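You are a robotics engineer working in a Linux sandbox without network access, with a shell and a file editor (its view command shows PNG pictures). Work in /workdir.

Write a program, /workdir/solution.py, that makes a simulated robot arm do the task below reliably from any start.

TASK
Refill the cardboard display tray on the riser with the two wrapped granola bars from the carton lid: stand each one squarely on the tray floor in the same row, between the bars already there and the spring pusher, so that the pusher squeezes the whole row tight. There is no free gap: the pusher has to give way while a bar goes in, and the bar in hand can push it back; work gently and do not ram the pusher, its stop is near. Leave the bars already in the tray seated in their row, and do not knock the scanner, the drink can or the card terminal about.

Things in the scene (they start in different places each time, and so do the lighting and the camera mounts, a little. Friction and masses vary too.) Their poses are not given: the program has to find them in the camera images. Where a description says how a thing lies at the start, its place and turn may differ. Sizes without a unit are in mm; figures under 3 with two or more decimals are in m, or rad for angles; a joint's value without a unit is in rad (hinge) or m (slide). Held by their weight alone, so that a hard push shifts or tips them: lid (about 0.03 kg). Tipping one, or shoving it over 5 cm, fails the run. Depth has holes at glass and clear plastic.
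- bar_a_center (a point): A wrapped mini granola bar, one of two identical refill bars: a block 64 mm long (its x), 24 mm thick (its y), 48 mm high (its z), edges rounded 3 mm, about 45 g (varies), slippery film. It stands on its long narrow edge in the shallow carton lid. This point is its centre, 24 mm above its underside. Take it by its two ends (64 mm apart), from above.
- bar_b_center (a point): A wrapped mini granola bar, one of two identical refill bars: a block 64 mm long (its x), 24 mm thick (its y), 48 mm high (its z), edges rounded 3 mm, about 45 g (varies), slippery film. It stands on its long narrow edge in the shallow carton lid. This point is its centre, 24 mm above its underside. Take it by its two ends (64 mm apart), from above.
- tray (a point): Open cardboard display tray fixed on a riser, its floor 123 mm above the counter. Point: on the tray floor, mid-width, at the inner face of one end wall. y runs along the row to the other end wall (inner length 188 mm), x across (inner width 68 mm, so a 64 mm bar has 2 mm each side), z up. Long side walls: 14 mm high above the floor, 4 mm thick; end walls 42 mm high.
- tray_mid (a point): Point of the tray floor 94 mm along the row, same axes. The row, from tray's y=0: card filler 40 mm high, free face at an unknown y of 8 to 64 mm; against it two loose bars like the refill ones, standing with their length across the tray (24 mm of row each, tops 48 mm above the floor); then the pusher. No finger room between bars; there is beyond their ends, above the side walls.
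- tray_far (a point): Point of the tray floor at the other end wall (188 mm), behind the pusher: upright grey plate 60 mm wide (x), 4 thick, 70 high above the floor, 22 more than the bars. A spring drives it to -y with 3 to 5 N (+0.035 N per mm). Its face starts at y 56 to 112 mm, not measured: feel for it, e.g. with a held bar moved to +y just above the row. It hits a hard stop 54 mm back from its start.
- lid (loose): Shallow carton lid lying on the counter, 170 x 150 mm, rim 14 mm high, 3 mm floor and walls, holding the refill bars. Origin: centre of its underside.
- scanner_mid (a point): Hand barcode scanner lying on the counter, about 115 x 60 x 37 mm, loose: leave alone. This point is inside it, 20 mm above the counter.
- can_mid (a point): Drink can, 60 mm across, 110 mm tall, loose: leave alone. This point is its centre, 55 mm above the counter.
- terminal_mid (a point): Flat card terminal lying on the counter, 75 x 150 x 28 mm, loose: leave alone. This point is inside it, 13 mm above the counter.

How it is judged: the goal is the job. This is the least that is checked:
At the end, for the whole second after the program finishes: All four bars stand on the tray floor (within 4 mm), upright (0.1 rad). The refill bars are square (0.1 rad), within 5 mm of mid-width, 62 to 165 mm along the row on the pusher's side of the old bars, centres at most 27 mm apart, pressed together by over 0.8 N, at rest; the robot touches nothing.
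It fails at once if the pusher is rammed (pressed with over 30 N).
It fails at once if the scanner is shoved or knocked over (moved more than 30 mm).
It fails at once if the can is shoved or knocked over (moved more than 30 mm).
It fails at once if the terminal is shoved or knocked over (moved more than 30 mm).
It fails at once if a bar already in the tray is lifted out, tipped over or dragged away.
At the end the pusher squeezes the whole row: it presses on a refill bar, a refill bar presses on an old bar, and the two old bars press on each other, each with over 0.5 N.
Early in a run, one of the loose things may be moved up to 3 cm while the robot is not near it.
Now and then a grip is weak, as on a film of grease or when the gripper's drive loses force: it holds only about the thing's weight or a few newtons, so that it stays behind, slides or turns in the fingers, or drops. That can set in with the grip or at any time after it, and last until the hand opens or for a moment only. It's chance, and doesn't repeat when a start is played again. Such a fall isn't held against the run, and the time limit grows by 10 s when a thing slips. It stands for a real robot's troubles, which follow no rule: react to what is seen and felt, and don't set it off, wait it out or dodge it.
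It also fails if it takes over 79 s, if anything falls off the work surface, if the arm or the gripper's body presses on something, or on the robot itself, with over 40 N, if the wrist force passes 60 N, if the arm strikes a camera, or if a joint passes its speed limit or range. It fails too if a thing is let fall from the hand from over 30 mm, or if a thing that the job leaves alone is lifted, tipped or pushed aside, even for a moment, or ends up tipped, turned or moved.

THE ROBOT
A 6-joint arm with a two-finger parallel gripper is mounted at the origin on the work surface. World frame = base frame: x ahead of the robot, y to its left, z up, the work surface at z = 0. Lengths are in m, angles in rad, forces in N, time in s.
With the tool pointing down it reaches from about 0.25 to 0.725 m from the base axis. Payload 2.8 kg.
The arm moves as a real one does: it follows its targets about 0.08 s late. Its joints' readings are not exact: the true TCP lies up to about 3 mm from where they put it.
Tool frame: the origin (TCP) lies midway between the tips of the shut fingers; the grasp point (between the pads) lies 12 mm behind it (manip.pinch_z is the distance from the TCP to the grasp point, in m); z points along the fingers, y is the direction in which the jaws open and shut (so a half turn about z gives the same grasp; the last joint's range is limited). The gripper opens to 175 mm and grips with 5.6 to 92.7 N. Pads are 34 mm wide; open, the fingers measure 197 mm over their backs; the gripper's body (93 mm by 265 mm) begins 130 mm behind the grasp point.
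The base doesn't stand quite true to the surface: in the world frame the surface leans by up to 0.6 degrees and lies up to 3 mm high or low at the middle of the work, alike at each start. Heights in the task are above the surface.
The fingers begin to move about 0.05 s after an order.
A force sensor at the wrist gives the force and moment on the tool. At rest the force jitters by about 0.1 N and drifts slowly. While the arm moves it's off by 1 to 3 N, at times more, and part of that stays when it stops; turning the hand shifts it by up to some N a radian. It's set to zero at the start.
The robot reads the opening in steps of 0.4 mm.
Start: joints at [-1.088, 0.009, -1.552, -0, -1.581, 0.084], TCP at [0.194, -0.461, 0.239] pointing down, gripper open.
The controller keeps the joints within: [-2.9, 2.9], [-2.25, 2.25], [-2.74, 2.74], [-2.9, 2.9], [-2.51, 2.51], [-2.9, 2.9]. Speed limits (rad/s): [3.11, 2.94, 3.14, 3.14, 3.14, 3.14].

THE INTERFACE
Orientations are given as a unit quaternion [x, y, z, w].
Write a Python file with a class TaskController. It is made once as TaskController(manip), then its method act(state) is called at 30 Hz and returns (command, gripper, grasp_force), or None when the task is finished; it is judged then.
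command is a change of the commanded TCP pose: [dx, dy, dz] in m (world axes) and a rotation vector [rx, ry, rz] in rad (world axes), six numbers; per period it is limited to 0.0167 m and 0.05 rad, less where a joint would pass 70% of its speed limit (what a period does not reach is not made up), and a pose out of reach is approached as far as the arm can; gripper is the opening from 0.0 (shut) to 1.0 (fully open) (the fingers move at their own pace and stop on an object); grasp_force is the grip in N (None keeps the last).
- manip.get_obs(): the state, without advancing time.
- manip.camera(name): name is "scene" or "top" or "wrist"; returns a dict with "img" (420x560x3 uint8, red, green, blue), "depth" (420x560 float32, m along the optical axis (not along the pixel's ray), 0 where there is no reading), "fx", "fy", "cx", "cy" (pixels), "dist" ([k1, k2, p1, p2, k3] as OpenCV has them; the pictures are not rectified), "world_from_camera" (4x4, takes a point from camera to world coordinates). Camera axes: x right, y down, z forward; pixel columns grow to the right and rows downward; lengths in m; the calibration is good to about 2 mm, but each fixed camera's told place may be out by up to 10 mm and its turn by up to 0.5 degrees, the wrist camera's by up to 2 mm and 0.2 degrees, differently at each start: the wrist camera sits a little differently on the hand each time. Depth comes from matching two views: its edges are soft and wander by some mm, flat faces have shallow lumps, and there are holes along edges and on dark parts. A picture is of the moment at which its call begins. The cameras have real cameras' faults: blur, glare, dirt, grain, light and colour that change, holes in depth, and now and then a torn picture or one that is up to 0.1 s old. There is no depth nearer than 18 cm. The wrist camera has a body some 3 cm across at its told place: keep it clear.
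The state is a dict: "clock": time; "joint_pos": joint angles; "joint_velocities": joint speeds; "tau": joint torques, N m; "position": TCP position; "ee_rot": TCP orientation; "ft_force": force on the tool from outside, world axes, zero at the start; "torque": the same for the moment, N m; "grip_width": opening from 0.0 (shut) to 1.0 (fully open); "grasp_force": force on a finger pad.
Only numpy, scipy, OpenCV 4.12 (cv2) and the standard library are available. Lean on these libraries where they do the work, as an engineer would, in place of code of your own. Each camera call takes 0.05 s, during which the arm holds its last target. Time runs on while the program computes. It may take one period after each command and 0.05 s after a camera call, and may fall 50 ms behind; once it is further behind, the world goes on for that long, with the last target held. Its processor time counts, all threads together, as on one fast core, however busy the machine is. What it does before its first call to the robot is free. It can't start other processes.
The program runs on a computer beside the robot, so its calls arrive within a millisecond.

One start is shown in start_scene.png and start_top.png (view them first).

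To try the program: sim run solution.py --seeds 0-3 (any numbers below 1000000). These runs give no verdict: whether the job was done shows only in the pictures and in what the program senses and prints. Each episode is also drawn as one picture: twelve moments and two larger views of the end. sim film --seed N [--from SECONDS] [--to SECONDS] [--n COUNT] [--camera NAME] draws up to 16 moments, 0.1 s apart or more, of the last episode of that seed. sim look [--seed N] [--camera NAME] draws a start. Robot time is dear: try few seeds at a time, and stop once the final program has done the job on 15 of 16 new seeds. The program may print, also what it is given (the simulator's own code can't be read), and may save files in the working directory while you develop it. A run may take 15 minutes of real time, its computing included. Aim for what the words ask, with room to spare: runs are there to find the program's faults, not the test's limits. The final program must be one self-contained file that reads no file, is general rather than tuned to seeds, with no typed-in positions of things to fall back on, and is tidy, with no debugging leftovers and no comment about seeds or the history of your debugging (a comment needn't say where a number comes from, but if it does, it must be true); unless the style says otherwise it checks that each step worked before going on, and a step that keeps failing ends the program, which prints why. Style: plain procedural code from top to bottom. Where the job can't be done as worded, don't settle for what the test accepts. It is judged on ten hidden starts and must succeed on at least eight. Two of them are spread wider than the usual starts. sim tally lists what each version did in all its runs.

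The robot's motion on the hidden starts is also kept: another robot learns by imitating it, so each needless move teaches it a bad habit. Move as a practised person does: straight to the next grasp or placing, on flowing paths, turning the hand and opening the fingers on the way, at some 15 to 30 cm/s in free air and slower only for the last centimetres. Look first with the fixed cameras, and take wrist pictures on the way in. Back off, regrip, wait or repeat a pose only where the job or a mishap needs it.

View /workdir/start_scene.png

View /workdir/start_top.png

```bash
cd /workdir; ls -la; sim --help; sim run --help; sim film --help; sim look --help; nproc; python3 -c "import matplotlib; print(matplotlib.__version__)"
```

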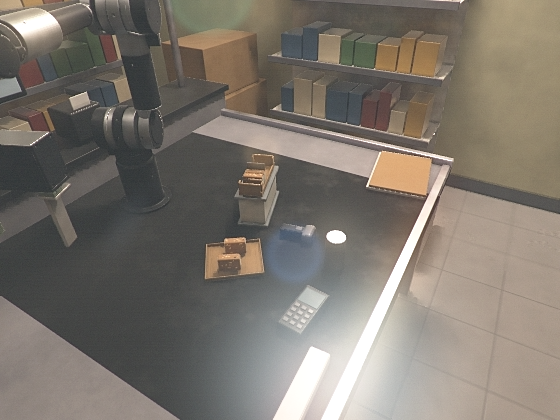

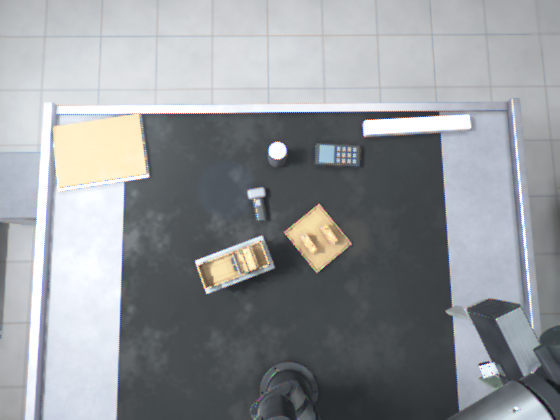

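```text
total 572
drwxr-xr-x  3 agent agent   4096 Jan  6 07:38 .
drwxr-xr-x 23 root  root    4096 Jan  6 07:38 ..
drwxr-xr-x  2 agent agent   4096 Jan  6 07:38 pics
-rw-r--r--  1 agent agent 332604 Jan  1  1970 start_scene.png
-rw-r--r--  1 agent agent 234213 Jan  1  1970 start_top.png
usage: sim [-h] {run,look,film,tally} ...

positional arguments:
  {run,look,film,tally}

options:
  -h, --help            show this help message and exit
usage: sim run [-h] [--seeds SEEDS] [--film] program

positional arguments:
  program

options:
  -h, --help     show this help message and exit
  --seeds SEEDS
  --film
usage: sim film [-h] [--seed SEED] [--from START] [--to STOP] [--n N]
                [--camera CAMERA]

options:
  -h, --help       show this help message and exit
  --seed SEED
  --from START
  --to STOP
  --n N
  --camera CAMERA
usage: sim look [-h] [--seed SEED] [--camera CAMERA]

options:
  -h, --help       show this help message and exit
  --seed SEED
  --camera CAMERA
4
Traceback (most recent call last):
  File "<string>", line 1, in <module>
    import matplotlib; print(matplotlib.__version__)
    ^^^^^^^^^^^^^^^^^
ModuleNotFoundError: No module named 'matplotlib'
```

```bash
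cd /workdir; mkdir -p d; cat > cap.py <<'E'
import numpy as np, pickle, time, os
class TaskController:
    def __init__(s, manip):
        s.m=manip
        print([a for a in dir(manip) if not a.startswith('_')], manip.pinch_z)
    def act(s, st):
        d={'st':st}
        for n in ['top','scene','wrist']:
            d[n]=s.m.camera(n)
        d['top2']=s.m.camera('top')
        k=len(os.listdir('d'))
        pickle.dump(d,open('d/c%d_%d.pkl'%(k,int(time.time()*1000)%100000),'wb'))
        print(st)
        for n in ['top','scene','wrist']:
            print(n,{k:v for k,v in d[n].items() if k not in('img','depth')})
        return None
E
sim run cap.py --seeds 0-5 | head -150; ls d pics
```

```text
seed 0: ran (1.5 s)
  peaks (forces smoothed over 0.04 s; joint_speed as a share of its limit): {'wrist_N': 0.04, 'joint_speed': 0.0}
  printed:
    ['MotionError', 'camera', 'get_obs', 'pinch_z'] 0.0115
    {'clock': 0.0, 'joint_pos': array([-1.08841435e+00,  8.91880036e-03, -1.55297639e+00,  1.16974101e-04,
           -1.58089776e+00,  8.35661851e-02]), 'joint_velocities': array([ 0.00143004, -0.0008518 , -0.00289233, -0.00130545, -0.00189995,
            0.00022975]), 'tau': array([ 1.02084162e-01, -3.39657933e+01,  2.56420032e+01, -1.21796170e+00,
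           -1.90098760e-02,  4.40683499e-03]), 'position': array([ 0.19402587, -0.46045001,  0.23791901]), 'ee_rot': array([ 8.33165008e-01, -5.53024146e-01, -4.97818115e-04, -3.40259457e-04]), 'ft_force': array([0., 0., 0.]), 'torque': array([-3.93136375e-05, -5.53155440e-04,  3.34609478e-04]), 'grasp_force': 0.0, 'grip_width': 1.0008288556076368}
    top {'fx': 372.05875, 'fy': 372.05875, 'cx': 277.77625, 'cy': 208.594375, 'dist': array([0., 0., 0., 0., 0.]), 'world_from_camera': array([[-0.01016345, -0.9891464 ,  0.14658138,  0.42099153],
           [-0.9999233 ,  0.00901581, -0.00849164,  0.04551847],
           [ 0.00707792, -0.14665644, -0.98916217,  1.22561615],
           [ 0.        ,  0.        ,  0.        ,  1.        ]])}
    scene {'fx': 378.0991666666667, 'fy': 377.6208333333334, 'cx': 283.57166666666666, 'cy': 209.75083333333333, 'dist': array([-0.0562 ,  0.06441,  0.0006 ,  0.00081, -0.02084]), 'world_from_camera': array([[ 0.85518648,  0.32427979, -0.40434974,  1.04470509],
           [ 0.5183163 , -0.53815429,  0.66463387, -0.72300261],
           [-0.00207522, -0.77796695, -0.62830177,  0.82654395],
           [ 0.        ,  0.        ,  0.        ,  1.        ]])}
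    wrist {'fx': 381.00125, 'fy': 380.02125, 'cx': 272.28125, 'cy': 211.915, 'dist': array([-0.05274,  0.05876,  0.00074,  0.00044, -0.01921]), 'world_from_camera': array([[-0.92147318, -0.37989542, -0.08103484,  0.23463123],
           [-0.38844018,  0.9005579 ,  0.19521705, -0.52493667],
           [-0.0011855 ,  0.21136446, -0.9774066 ,  0.48075496],
           [ 0.        ,  0.        ,  0.        ,  1.        ]])}
seed 1: ran (1.5 s)
  peaks (forces smoothed over 0.04 s; joint_speed as a share of its limit): {'wrist_N': 0.04, 'joint_speed': 0.0}
  printed:
    ['MotionError', 'camera', 'get_obs', 'pinch_z'] 0.0115
    {'clock': 0.0, 'joint_pos': array([-1.08839864e+00,  8.93319449e-03, -1.55299829e+00,  1.01340132e-04,
           -1.58089333e+00,  8.36077293e-02]), 'joint_velocities': array([-0.00054212,  0.00053844, -0.0024717 , -0.0002372 ,  0.00358797,
            0.00271816]), 'tau': array([ 1.04460798e-01, -3.39801648e+01,  2.56474275e+01, -1.21633411e+00,
           -6.89906900e-03,  1.02289427e-02]), 'position': array([ 0.19402387, -0.46044304,  0.23790179]), 'ee_rot': array([ 8.33157814e-01, -5.53034967e-01, -5.15553833e-04, -3.41065469e-04]), 'ft_force': array([0., 0., 0.]), 'torque': array([0.00641139, 0.00427401, 0.00241588]), 'grasp_force': 0.0, 'grip_width': 1.0008288556076368}
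    top {'fx': 372.05875, 'fy': 372.05875, 'cx': 277.77625, 'cy': 208.594375, 'dist': array([0., 0., 0., 0., 0.]), 'world_from_camera': array([[-1.98123233e-02, -9.87608001e-01,  1.55685283e-01,
             3.98535936e-01],
           [-9.99803241e-01,  1.97225328e-02, -2.12154848e-03,
             5.77000438e-02],
           [-9.75249840e-04, -1.55696683e-01, -9.87804430e-01,
             1.24342911e+00],
           [ 0.00000000e+00,  0.00000000e+00,  0.00000000e+00,
             1.00000000e+00]])}
    scene {'fx': 378.0991666666667, 'fy': 377.6208333333334, 'cx': 283.57166666666666, 'cy': 209.75083333333333, 'dist': array([-0.0562 ,  0.06441,  0.0006 ,  0.00081, -0.02084]), 'world_from_camera': array([[ 0.85856561,  0.31219029, -0.40669683,  1.04923479],
           [ 0.51266579, -0.51310261,  0.68840359, -0.74348199],
           [ 0.00623571, -0.7995392 , -0.60058154,  0.78445221],
           [ 0.        ,  0.        ,  0.        ,  1.        ]])}
    wrist {'fx': 381.00125, 'fy': 380.02125, 'cx': 272.28125, 'cy': 211.915, 'dist': array([-0.05274,  0.05876,  0.00074,  0.00044, -0.01921]), 'world_from_camera': array([[-0.9214732 , -0.37989537, -0.08103485,  0.23463017],
           [-0.38844013,  0.90055791,  0.19521713, -0.5249369 ],
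           [-0.00118551,  0.21136454, -0.97740658,  0.4807571 ],
           [ 0.        ,  0.        ,  0.        ,  1.        ]])}
seed 2: ran (1.5 s)
  peaks (forces smoothed over 0.04 s; joint_speed as a share of its limit): {'wrist_N': 0.04, 'joint_speed': 0.0}
  printed:
    ['MotionError', 'camera', 'get_obs', 'pinch_z'] 0.0115
    {'clock': 0.0, 'joint_pos': array([-1.08837750e+00,  8.93373209e-03, -1.55298819e+00,  1.15509439e-04,
           -1.58091041e+00,  8.36203300e-02]), 'joint_velocities': array([-0.00089777, -0.00124215,  0.00177723,  0.00091047,  0.00220608,
           -0.00186728]), 'tau': array([ 1.02123533e-01, -3.39898254e+01,  2.56415749e+01, -1.21818018e+00,
           -1.80154163e-02, -7.87161983e-03]), 'position': array([ 0.19403736, -0.46043369,  0.23790581]), 'ee_rot': array([ 8.33160211e-01, -5.53031351e-01, -5.15445587e-04, -3.49077215e-04]), 'ft_force': array([0., 0., 0.]), 'torque': array([-9.84220506e-05,  9.31434325e-04,  7.02388526e-04]), 'grasp_force': 0.0, 'grip_width': 1.0008288556076368}
    top {'fx': 372.05875, 'fy': 372.05875, 'cx': 277.77625, 'cy': 208.594375, 'dist': array([0., 0., 0., 0., 0.]), 'world_from_camera': array([[ 0.01380594, -0.9881638 ,  0.15277988,  0.41347056],
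           [-0.99940472, -0.01846831, -0.02913992,  0.07279649],
           [ 0.0316166 , -0.15228663, -0.98783054,  1.25312591],
           [ 0.        ,  0.        ,  0.        ,  1.        ]])}
    scene {'fx': 378.0991666666667, 'fy': 377.6208333333334, 'cx': 283.57166666666666, 'cy': 209.75083333333333, 'dist': array([-0.0562 ,  0.06441,  0.0006 ,  0.00081, -0.02084]), 'world_from_camera': array([[ 0.85395623,  0.31329349, -0.41545872,  1.06273414],
           [ 0.5199255 , -0.5457911 ,  0.65710696, -0.71372394],
           [-0.02088634, -0.77714816, -0.62897098,  0.80829803],
           [ 0.        ,  0.        ,  0.        ,  1.        ]])}
    wrist {'fx': 381.00125, 'fy': 380.02125, 'cx': 272.28125, 'cy': 211.915, 'dist': array([-0.05274,  0.05876,  0.00074,  0.00044, -0.01921]), 'world_from_camera': array([[-0.9214732 , -0.37989537, -0.08103485,  0.23462666],
           [-0.38844013,  0.90055791,  0.19521713, -0.52493585],
           [-0.00118551,  0.21136454, -0.97740658,  0.48076019],
           [ 0.        ,  0.        ,  0.        ,  1.        ]])}
seed 3: ran (1.5 s)
  peaks (forces smoothed over 0.04 s; joint_speed as a share of its limit): {'wrist_N': 0.04, 'joint_speed': 0.0}
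  printed:
    ['MotionError', 'camera', 'get_obs', 'pinch_z'] 0.0115
    {'clock': 0.0, 'joint_pos': array([-1.08839274e+00,  8.93090602e-03, -1.55300388e+00,  1.13724521e-04,
           -1.58087219e+00,  8.35994534e-02]), 'joint_velocities': array([-1.36743408e-03,  1.46063987e-03,  2.75756391e-04,  1.47816978e-03,
           -8.53727683e-05, -1.19755154e-03]), 'tau': array([ 9.29506863e-02, -3.40060564e+01,  2.56391058e+01, -1.20588455e+00,
           -1.28436835e-02, -1.54869960e-03]), 'position': array([ 0.19403406, -0.46044529,  0.23789953]), 'ee_rot': array([ 8.33161772e-01, -5.53029013e-01, -5.04753282e-04, -3.42197208e-04]), 'ft_force': array([0., 0., 0.]), 'torque': array([-0.00504733,  0.00079055,  0.00384771]), 'grasp_force': 0.0, 'grip_width': 1.0008288556076368}
    top {'fx': 372.05875, 'fy': 372.05875, 'cx': 277.77625, 'cy': 208.594375, 'dist': array([0., 0., 0., 0., 0.]), 'world_from_camera': array([[ 2.34148881e-02, -9.92387253e-01,  1.20910225e-01,
             4.26034820e-01],
           [-9.99725747e-01, -2.32933152e-02,  2.41896311e-03,
             5.62478842e-02],
           [ 4.15851832e-04, -1.20933705e-01, -9.92660499e-01,
             1.25328602e+00],
           [ 0.00000000e+00,  0.00000000e+00,  0.00000000e+00,
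             1.00000000e+00]])}
    scene {'fx': 378.0991666666667, 'fy': 377.6208333333334, 'cx': 283.57166666666666, 'cy': 209.75083333333333, 'dist': array([-0.0562 ,  0.06441,  0.0006 ,  0.00081, -0.02084]), 'world_from_camera': array([[ 0.85048232,  0.32688926, -0.41209613,  1.06325929],
           [ 0.52595751, -0.53886708,  0.6580205 , -0.72825239],
           [-0.0069652 , -0.77637986, -0.63022679,  0.80994324],
           [ 0.        ,  0.        ,  0.        ,  1.        ]])}
    wrist {'fx': 381.00125, 'fy': 380.02125, 'cx': 272.28125, 'cy': 211.915, 'dist': array([-0.05274,  0.05876,  0.00074,  0.00044, -0.01921]), 'world_from_camera': array([[-0.9214732 , -0.37989537, -0.08103485,  0.23462966],
           [-0.38844013,  0.90055791,  0.19521713, -0.52493607],
           [-0.00118551,  0.21136454, -0.97740658,  0.48075615],
           [ 0.        ,  0.        ,  0.        ,  1.        ]])}
seed 4: ran (1.5 s)
  peaks (forces smoothed over 0.04 s; joint_speed as a share of its limit): {'wrist_N': 0.04, 'joint_speed': 0.0}
  printed:
    ['MotionError', 'camera', 'get_obs', 'pinch_z'] 0.0115
    {'clock': 0.0, 'joint_pos': array([-1.08839494e+00,  8.93385573e-03, -1.55299263e+00,  1.26318466e-04,
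           -1.58089005e+00,  8.35983828e-02]), 'joint_velocities': array([-0.00030778,  0.00071104, -0.00084754, -0.00139151, -0.00083828,
            0.00090814]), 'tau': array([ 1.00212213e-01, -3.39983289e+01,  2.56390568e+01, -1.21383401e+00,
           -2.78167525e-02, -5.97438243e-03]), 'position': array([ 0.19403624, -0.46044079,  0.237903  ]), 'ee_rot': array([ 8.33161489e-01, -5.53029434e-01, -5.05910135e-04, -3.50018407e-04]), 'ft_force': array([0., 0., 0.]), 'torque': array([ 0.00089536, -0.00167461,  0.00783638]), 'grasp_force': 0.0, 'grip_width': 1.0008288556076368}
    top {'fx': 372.05875, 'fy': 372.05875, 'cx': 277.77625, 'cy': 208.594375, 'dist': array([0., 0., 0., 0., 0.]), 'world_from_camera': array([[ 0.00924666, -0.9874875 ,  0.15742597,  0.40041206],
           [-0.99991711, -0.00772044,  0.01030361,  0.04402571],
           [-0.00895929, -0.1575082 , -0.98747704,  1.24514592],
           [ 0.        ,  0.        ,  0.        ,  1.        ]])}
    scene {'fx': 378.0991666666667, 'fy': 377.6208333333334, 'cx': 283.57166666666666, 'cy': 209.75083333333333, 'dist': array([-0.0562 ,  0.06441,  0.0006 ,  0.00081, -0.02084]), 'world_from_camera': array([[ 0.84393634,  0.31866799, -0.43153466,  1.06040279],
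           [ 0.53624108, -0.5232297 ,  0.66232634, -0.70436527],
           [-0.01472954, -0.79036788, -0.61245543,  0.81287503],
           [ 0.        ,  0.        ,  0.        ,  1.        ]])}
    wrist {'fx': 381.00125, 'fy': 380.02125, 'cx': 272.28125, 'cy': 211.915, 'dist': array([-0.05274,  0.05876,  0.00074,  0.00044, -0.01921]), 'world_from_camera': array([[-0.9214732 , -0.37989537, -0.08103485,  0.234631  ],
           [-0.38844013,  0.90055791,  0.19521713, -0.52493754],
           [-0.00118551,  0.21136454, -0.97740658,  0.48075716],
           [ 0.        ,  0.        ,  0.        ,  1.        ]])}
seed 5: ran (1.5 s)
  peaks (forces smoothed over 0.04 s; joint_speed as a share of its limit): {'wrist_N': 0.04, 'joint_speed': 0.0}
  printed:
    ['MotionError', 'camera', 'get_obs', 'pinch_z'] 0.0115
    {'clock': 0.0, 'joint_pos': array([-1.08839155e+00,  8.91720161e-03, -1.55299671e+00,  8.97725934e-05,
           -1.58088707e+00,  8.35786475e-02]), 'joint_velocities': array([ 0.00077887,  0.00304555, -0.00142673, -0.00266394,  0.00135698,
            0.0001849 ]), 'tau': array([ 1.01296279e-01, -3.40184157e+01,  2.56280794e+01, -1.20878262e+00,
           -3.07582615e-02,  5.12536635e-03]), 'position': array([ 0.19402482, -0.46044739,  0.23791111]), 'ee_rot': array([ 8.33167792e-01, -5.53019948e-01, -5.07890078e-04, -3.30263521e-04]), 'ft_force': array([0., 0., 0.]), 'torque': array([-0.00754166, -0.00265248, -0.00064341]), 'grasp_force': 0.0, 'grip_width': 1.0008288556076368}
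    top {'fx': 372.05875, 'fy': 372.05875, 'cx': 277.77625, 'cy': 208.594375, 'dist': array([0., 0., 0., 0., 0.]), 'world_from_camera': array([[-0.01879759, -0.98953353,  0.14307354,  0.41056748],
           [-0.99957314,  0.01539849, -0.02482808,  0.06818469],
           [ 0.0223651 , -0.14347918, -0.98940059,  1.23386114],
           [ 0.        ,  0.        ,  0.        ,  1.        ]])}
    scene {'fx': 378.0991666666667, 'fy': 377.6208333333334, 'cx': 283.57166666666666, 'cy': 209.75083333333333, 'dist': array([-0.0562 ,  0.06441,  0.0006 ,  0.00081, -0.02084]), 'world_from_camera': array([[ 0.85469852,  0.32890181, -0.40163919,  1.05294772],
           [ 0.51900658, -0.52488562,  0.6746312 , -0.73276645],
           [ 0.01107279, -0.78505967, -0.61932117,  0.81080858],
           [ 0.        ,  0.        ,  0.        ,  1.        ]])}
    wrist {'fx': 381.00125, 'fy': 380.02125, 'cx': 272.28125, 'cy': 211.915, 'dist': array([-0.05274,  0.05876,  0.00074,  0.00044, -0.01921]), 'world_from_camera': array([[-0.9214732 , -0.37989537, -0.08103485,  0.23462722],
           [-0.38844013,  0.90055791,  0.19521713, -0.52493556],
           [-0.00118551,  0.21136454, -0.97740658,  0.48075877],
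           [ 0.        ,  0.        ,  0.        ,  1.        ]])}
6 run
d:
c0_30277.pkl
c1_30351.pkl
c2_30357.pkl
c3_30366.pkl
c4_33642.pkl
c5_33939.pkl

pics:
```

```bash
cd /workdir; cat > v.py <<'E'
import numpy as np,cv2,pickle,glob
def cloud(c):
    h,w=c['depth'].shape
    u,v=np.meshgrid(np.arange(w),np.arange(h))
    K=np.array([[c['fx'],0,c['cx']],[0,c['fy'],c['cy']],[0,0,1]])
    n=cv2.undistortPoints(np.stack([u,v],-1).reshape(-1,1,2).astype(np.float32),K,c['dist']).reshape(h,w,2)
    d=c['depth']
    P=np.dstack([n*d[...,None],d])
    T=c['world_from_camera']
    return P@T[:3,:3].T+T[:3,3], d>0
if __name__=='__main__':
  rows=[]
  for f in sorted(glob.glob('d/c*.pkl')):
    d=pickle.load(open(f,'rb'))
    c=d['top'];P,ok=cloud(c)
    z=cv2.applyColorMap(np.clip((P[...,2]+.02)/.23*255,0,255).astype(np.uint8),cv2.COLORMAP_TURBO);z[~ok]=0
    s=np.s_[100:340,130:430]
    rows.append(cv2.resize(np.hstack([c['img'][...,::-1][s],z[s]]),None,fx=1.6,fy=1.6))
  cv2.imwrite('pics/a.png',np.vstack([np.hstack(rows[i:i+2]) for i in(0,2,4)]))
E
python3 v.py
```

View /workdir/pics/a.png

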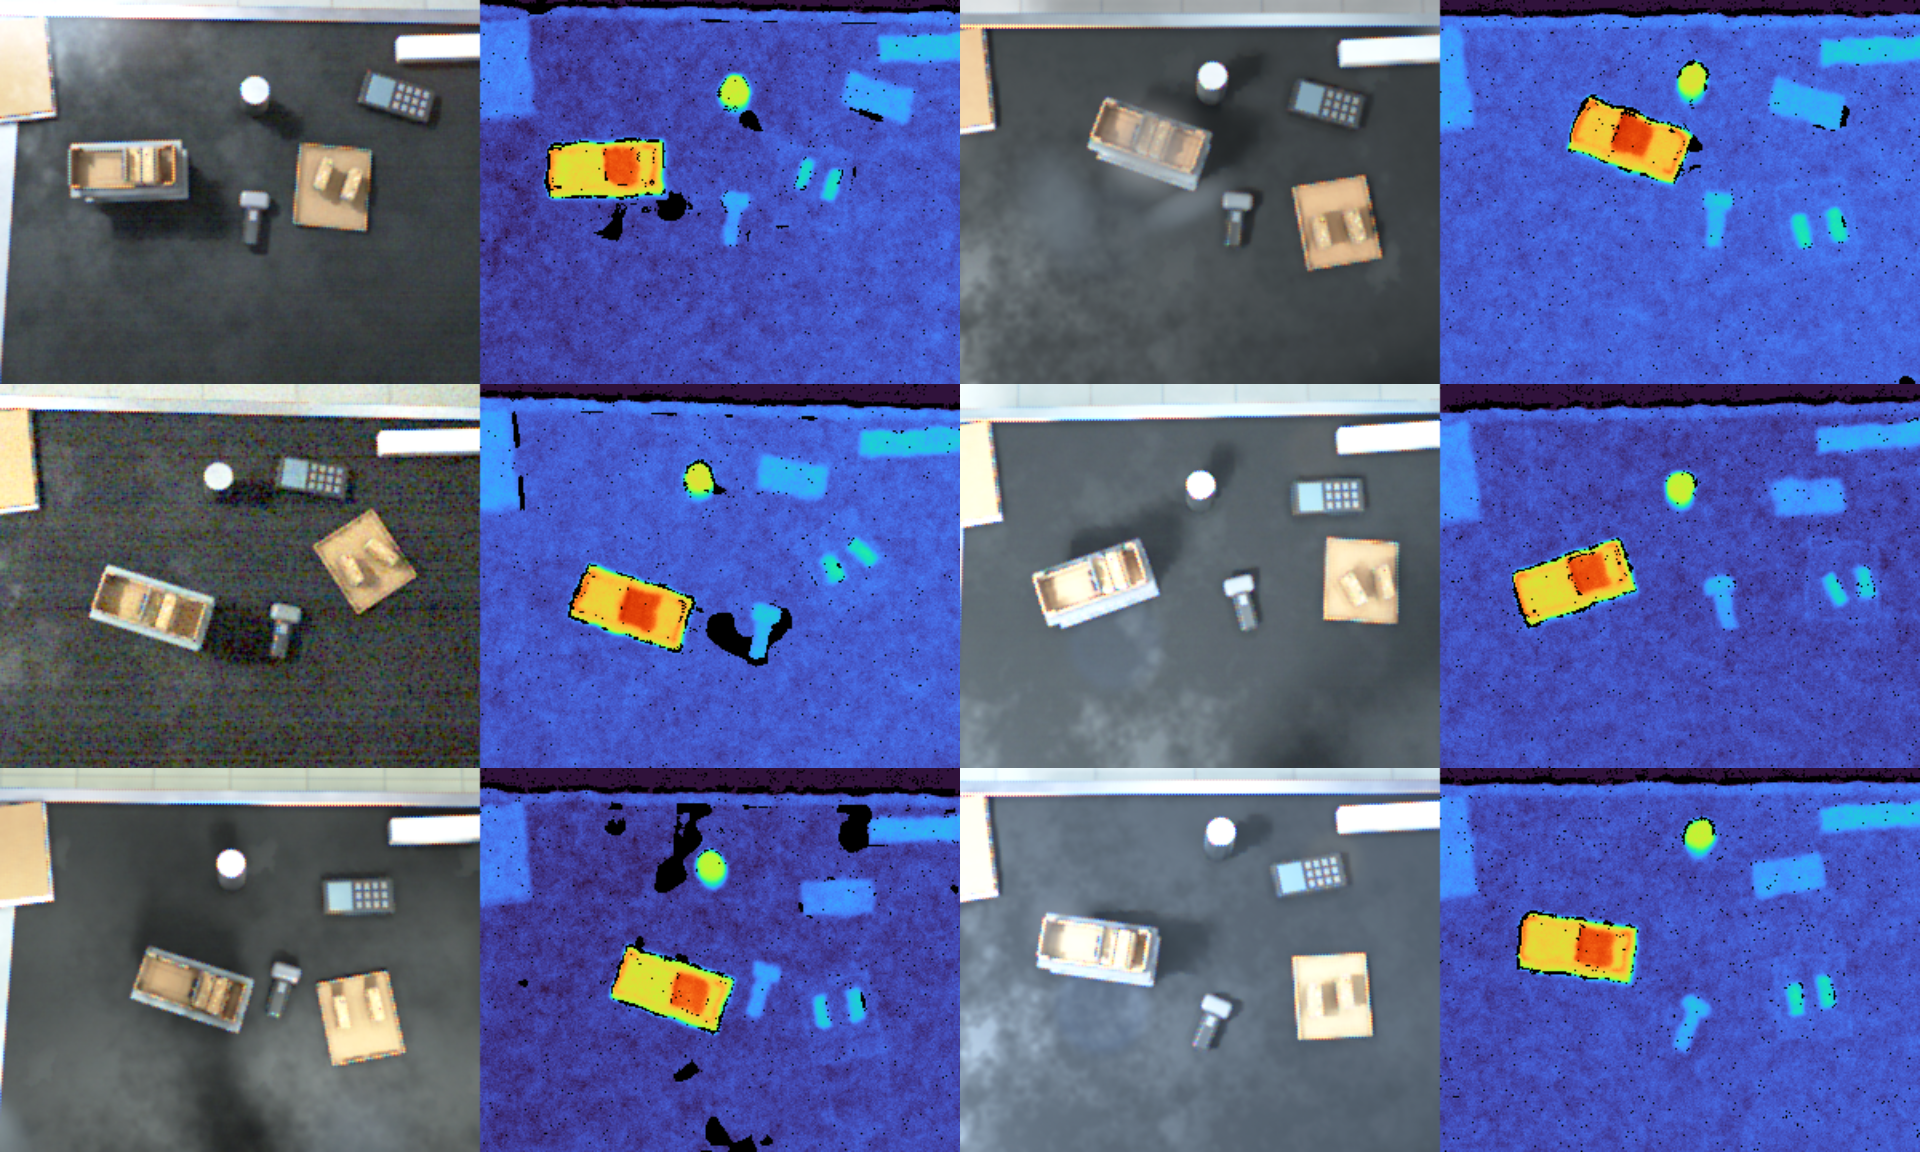

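```bash
cd /workdir; cat > core.py <<'E'
import numpy as np, cv2, pickle, os, time
from scipy.spatial.transform import Rotation as Rot
DT=1/30
_rays={}
def cloud(c):
    key=(c['fx'],c['cx'])
    if key not in _rays:
        h,w=c['depth'].shape
        u,v=np.meshgrid(np.arange(w),np.arange(h))
        K=np.array([[c['fx'],0,c['cx']],[0,c['fy'],c['cy']],[0,0,1]])
        n=cv2.undistortPoints(np.stack([u,v],-1).reshape(-1,1,2).astype(np.float32),K,c['dist']).reshape(h,w,2)
        _rays[key]=np.dstack([n,np.ones((h,w),np.float32)])
    T=c['world_from_camera'].astype(np.float32)
    P=cv2.transform(_rays[key]*c['depth'][...,None],T[:3])
    return P,c['depth']>0
def coarse(c):
    P,ok=cloud(c)
    x,y,z=P[...,0],P[...,1],P[...,2]
    ok=ok&(np.hypot(x,y)>.2)&(np.hypot(x,y)<.8)&(x>.1)
    m=ok&(abs(z)<.03)
    Q=P[m][::7]
    for t in(.03,.01,.005,.004):
        co=np.linalg.lstsq(np.c_[Q[:,:2],np.ones(len(Q))],Q[:,2],rcond=None)[0] if t==.03 else np.linalg.lstsq(np.c_[Q[k,:2],np.ones(k.sum())],Q[k,2],rcond=None)[0]
        k=abs(Q[:,2]-Q[:,:2]@co[:2]-co[2])<t
    h=z-x*co[0]-y*co[1]-co[2]
    n,l=cv2.connectedComponents((ok&(h>.033)).astype(np.uint8))
    bars=[];tray=None
    for i in range(1,n):
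        m=l==i
        if m.sum()<30: continue
        top=np.percentile(h[m],90)
        if .15<top<.2: m&=h>.11
        (cx,cy),(a,b),ang=cv2.minAreaRect(P[m][:,:2].copy()*1000)
        if a<b:a,b,ang=b,a,ang+90
        ang=np.radians(ang)
        if .04<top<.06 and 45<a<85 and b<45: bars.append((np.array([cx,cy])/1000,(ang+np.pi/2)%np.pi-np.pi/2))
        if .15<top<.2 and 180<a<260: tray=(np.array([cx,cy])/1000,ang%np.pi-np.pi/2)
        #print(round(top,3),round(cx),round(cy),round(a),round(b),round(ang,2))
    return bars,tray,co
def down(yaw):
    # jaws along yaw, camera on the -y side
    y=-np.array([np.cos(yaw),np.sin(yaw),0]);z=np.array([0,0,-1.])
    return Rot.from_matrix(np.c_[np.cross(y,z),y,z])
E
cat > cap2.py <<'E'
exec(open('/workdir/core.py').read())
class TaskController:
    def __init__(s, manip):
        s.m=manip; s.g=s.run(); s.log=[]; s.pics={}
    def act(s, st):
        s.st=st; s.log.append((st,getattr(s,'p',None)))
        r=next(s.g,None)
        if r is None: pickle.dump((s.pics,s.log),open('d/w_%s.pkl'%s.name,'wb'))
        return r
    def move(s,p,R,T,settle=6):
        p0,R0=s.p.copy(),s.R
        rv=(R*R0.inv()).as_rotvec()
        n=int(T*30)
        for i in range(1,n+1+settle):
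            t=min(i/n,1);a=t**3*(10-15*t+6*t*t)
            pn=p0+a*(np.array(p)-p0);Rn=Rot.from_rotvec(a*rv)*R0
            c=np.r_[pn-s.p,(Rn*s.R.inv()).as_rotvec()]
            s.p,s.R=pn,Rn
            yield c,s.w/.175,s.f
    def pic(s,n):
        s.pics[n]=(s.m.camera('wrist'),s.st); print(n,s.st['clock'],(s.st['position']-s.p).round(4),s.st['ft_force'].round(2),s.st['grip_width']*175,s.st['grasp_force'])
    def run(s):
        s.p=s.st['position'].copy();s.R=Rot.from_quat(s.st['ee_rot']);s.w=.095;s.f=45
        s.pics['top']=(s.m.camera('top'),s.st)
        bars,tray,co=coarse(s.pics['top'][0])
        print(bars,tray,co)
        s.name='%d'%(tray[0][0]*1000)
        b,a=max(bars,key=lambda b:b[0][1])
        yield from s.move([*b,.15],down(a),2);s.pic('b15')
        yield from s.move([*b,.08],down(a),.7);s.pic('b08')
        yield from s.move([*b,.021],down(a),.8);s.pic('b02')
        s.w=0
        yield from s.move([*b,.021],down(a),.6);s.pic('g')
        yield from s.move([*b,.24],down(a),1.3);s.pic('up')
        t,a=tray;ey=np.array([-np.sin(a),np.cos(a)])
        yield from s.move([*(t-.14*ey),.24],down(a),1.3);s.pic('t-14')
        yield from s.move([*(t-.08*ey),.22],down(a),.6);s.pic('t-8')
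        yield from s.move([*(t-.06*ey),.20],down(a),.6);s.pic('t-6')
        yield from s.move([*(t-.06*ey),.25],down(a),.6)
        yield from s.move([*(t+.06*ey),.25],down(a),1);s.pic('t+6')
E
sim run cap2.py --seeds 0-2; ls pics d
```

```text
seed 0: ran (13.3 s)
  peaks (forces smoothed over 0.04 s; joint_speed as a share of its limit): {'wrist_N': 2.68, 'joint_speed': 0.44}
  printed:
    [(array([ 0.49234494, -0.28137064]), np.float64(0.20148315003513972)), (array([ 0.48071741, -0.21107709]), np.float64(0.21571436717598025))] (array([0.65231396, 0.1254917 ]), np.float64(-0.3526852194783381)) [-0.00165918 -0.00369195  0.00705844]
    b15 2.25 [-0.0001 -0.0003  0.0009] [ 0.05  0.29 -0.38] 94.97556305018864 0.0
    b08 3.2 [-0.0001 -0.0004  0.    ] [ 0.35  0.03 -0.37] 94.97556305018864 0.0
    b02 4.25 [-0.0002 -0.0002  0.    ] [ 0.16  0.3  -0.01] 94.97556305018864 0.0
    g 5.1 [-0.     -0.0002  0.0002] [-0.01  0.18 -0.77] 63.91891505659082 44.99838709831238
    up 6.65 [ 0.0001 -0.0003  0.0015] [ 0.13 -0.02 -0.7 ] 63.91891505659082 44.99974608421326
    t-14 8.2 [-0.0001  0.0002 -0.    ] [ 0.99 -0.57 -0.79] 63.91891505659082 45.00005543231964
    t-8 9.05 [-0.0004  0.0013 -0.0008] [ 0.77 -0.92 -0.54] 63.91891505659082 45.000375509262085
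    t-6 9.9 [ 0.0002 -0.0002  0.0004] [ 0.93 -0.86 -0.53] 63.91891505659082 45.00031292438507
    t+6 11.95 [-0.0002  0.0004 -0.0009] [ 1.44 -0.85 -0.92] 63.91891505659082 44.99977111816406
seed 1: ran (13.3 s)
  peaks (forces smoothed over 0.04 s; joint_speed as a share of its limit): {'wrist_N': 2.77, 'joint_speed': 0.37}
  printed:
    [(array([ 0.53182709, -0.32590128]), np.float64(0.30773079396169156)), (array([ 0.5189483 , -0.26473627]), np.float64(0.49512265932651767))] (array([0.53531946, 0.25379471]), np.float64(0.3211203356847694)) [-0.00237701  0.0025517   0.00015982]
    b15 2.25 [-0.0002 -0.0004  0.0009] [ 0.18  0.22 -0.11] 94.97556305018864 0.0
    b08 3.2 [-0.0001 -0.0003 -0.    ] [0.24 0.47 0.07] 94.97556305018864 0.0
    b02 4.25 [-0.0002 -0.0002  0.    ] [ 0.02  0.39 -0.31] 94.97556305018864 0.0
    g 5.1 [-0.0001 -0.0002  0.0001] [ 0.    0.65 -0.92] 63.55779124271178 44.98894214630127
    up 6.65 [ 0.0001 -0.0004  0.0015] [ 0.41  0.17 -0.56] 63.55779124271178 44.990394115448
    t-14 8.2 [-0.0026 -0.0121  0.0002] [ 0.22  0.33 -0.53] 63.55779124271178 44.98955547809601
    t-8 9.05 [-0.0023 -0.0122  0.0005] [ 0.03 -0.11 -0.48] 63.55779124271178 44.99008655548096
    t-6 9.9 [-0.002  -0.0132  0.001 ] [-0.11  0.07 -0.2 ] 63.55779124271178 44.988561272621155
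    t+6 11.95 [-0.0024 -0.0128  0.0002] [-0.06 -0.15 -0.72] 63.55779124271178 44.99008119106293
seed 2: ran (13.3 s)
  peaks (forces smoothed over 0.04 s; joint_speed as a share of its limit): {'wrist_N': 5.6, 'joint_speed': 0.61}
  printed:
    [(array([ 0.61986981, -0.26509518]), np.float64(0.8544871533978018)), (array([ 0.58564124, -0.20416602]), np.float64(0.35146529196200005)), (array([ 0.48506396, -0.06570302]), np.float64(1.2361055541700061))] (array([0.49304224, 0.20076025]), np.float64(-0.2788639919579956)) [ 0.00334155 -0.00369021  0.0026524 ]
    b15 2.25 [-0.0002 -0.0003  0.001 ] [-0.27 -0.01  0.14] 94.97556305018864 0.0
    b08 3.2 [-0.     -0.0005  0.0001] [-0.01 -0.02 -0.04] 94.97556305018864 0.0
    b02 4.25 [-0.0002 -0.0004  0.0001] [0.19 0.01 0.13] 94.97556305018864 0.0
    g 5.1 [-0.0001 -0.0005  0.0003] [ 0.11  0.06 -1.47] 62.83554361495369 43.55763327461318
    up 6.65 [ 0.     -0.0006  0.0014] [-0.27  0.05 -2.47] 62.83554361495369 43.56338866979037
    t-14 8.2 [0.0005 0.0003 0.0004] [ 0.03 -0.44 -1.93] 62.83554361495369 43.56417994466309
    t-8 9.05 [-0.0009  0.0007 -0.0004] [-0.16 -0.5  -2.25] 62.83554361495369 43.56622552885227
    t-6 9.9 [ 0.0001 -0.0004  0.0008] [-1.55 -2.85  4.55] 62.113295987195606 44.017764905729564
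    t+6 11.95 [-0.0003  0.0001  0.    ] [ 0.18 -0.53 -1.98] 62.113295987195606 43.8916408654768
seed 0 drawn, picture: /workdir/pics/film_9_0.png
seed 1 drawn, picture: /workdir/pics/film_9_1.png
seed 2 drawn, picture: /workdir/pics/film_9_2.png
3 run
d:
c0_30277.pkl
c1_30351.pkl
c2_30357.pkl
c3_30366.pkl
c4_33642.pkl
c5_33939.pkl
w_493.pkl
w_535.pkl
w_652.pkl

pics:
a.png
film_9_0.png
film_9_1.png
film_9_2.png
```

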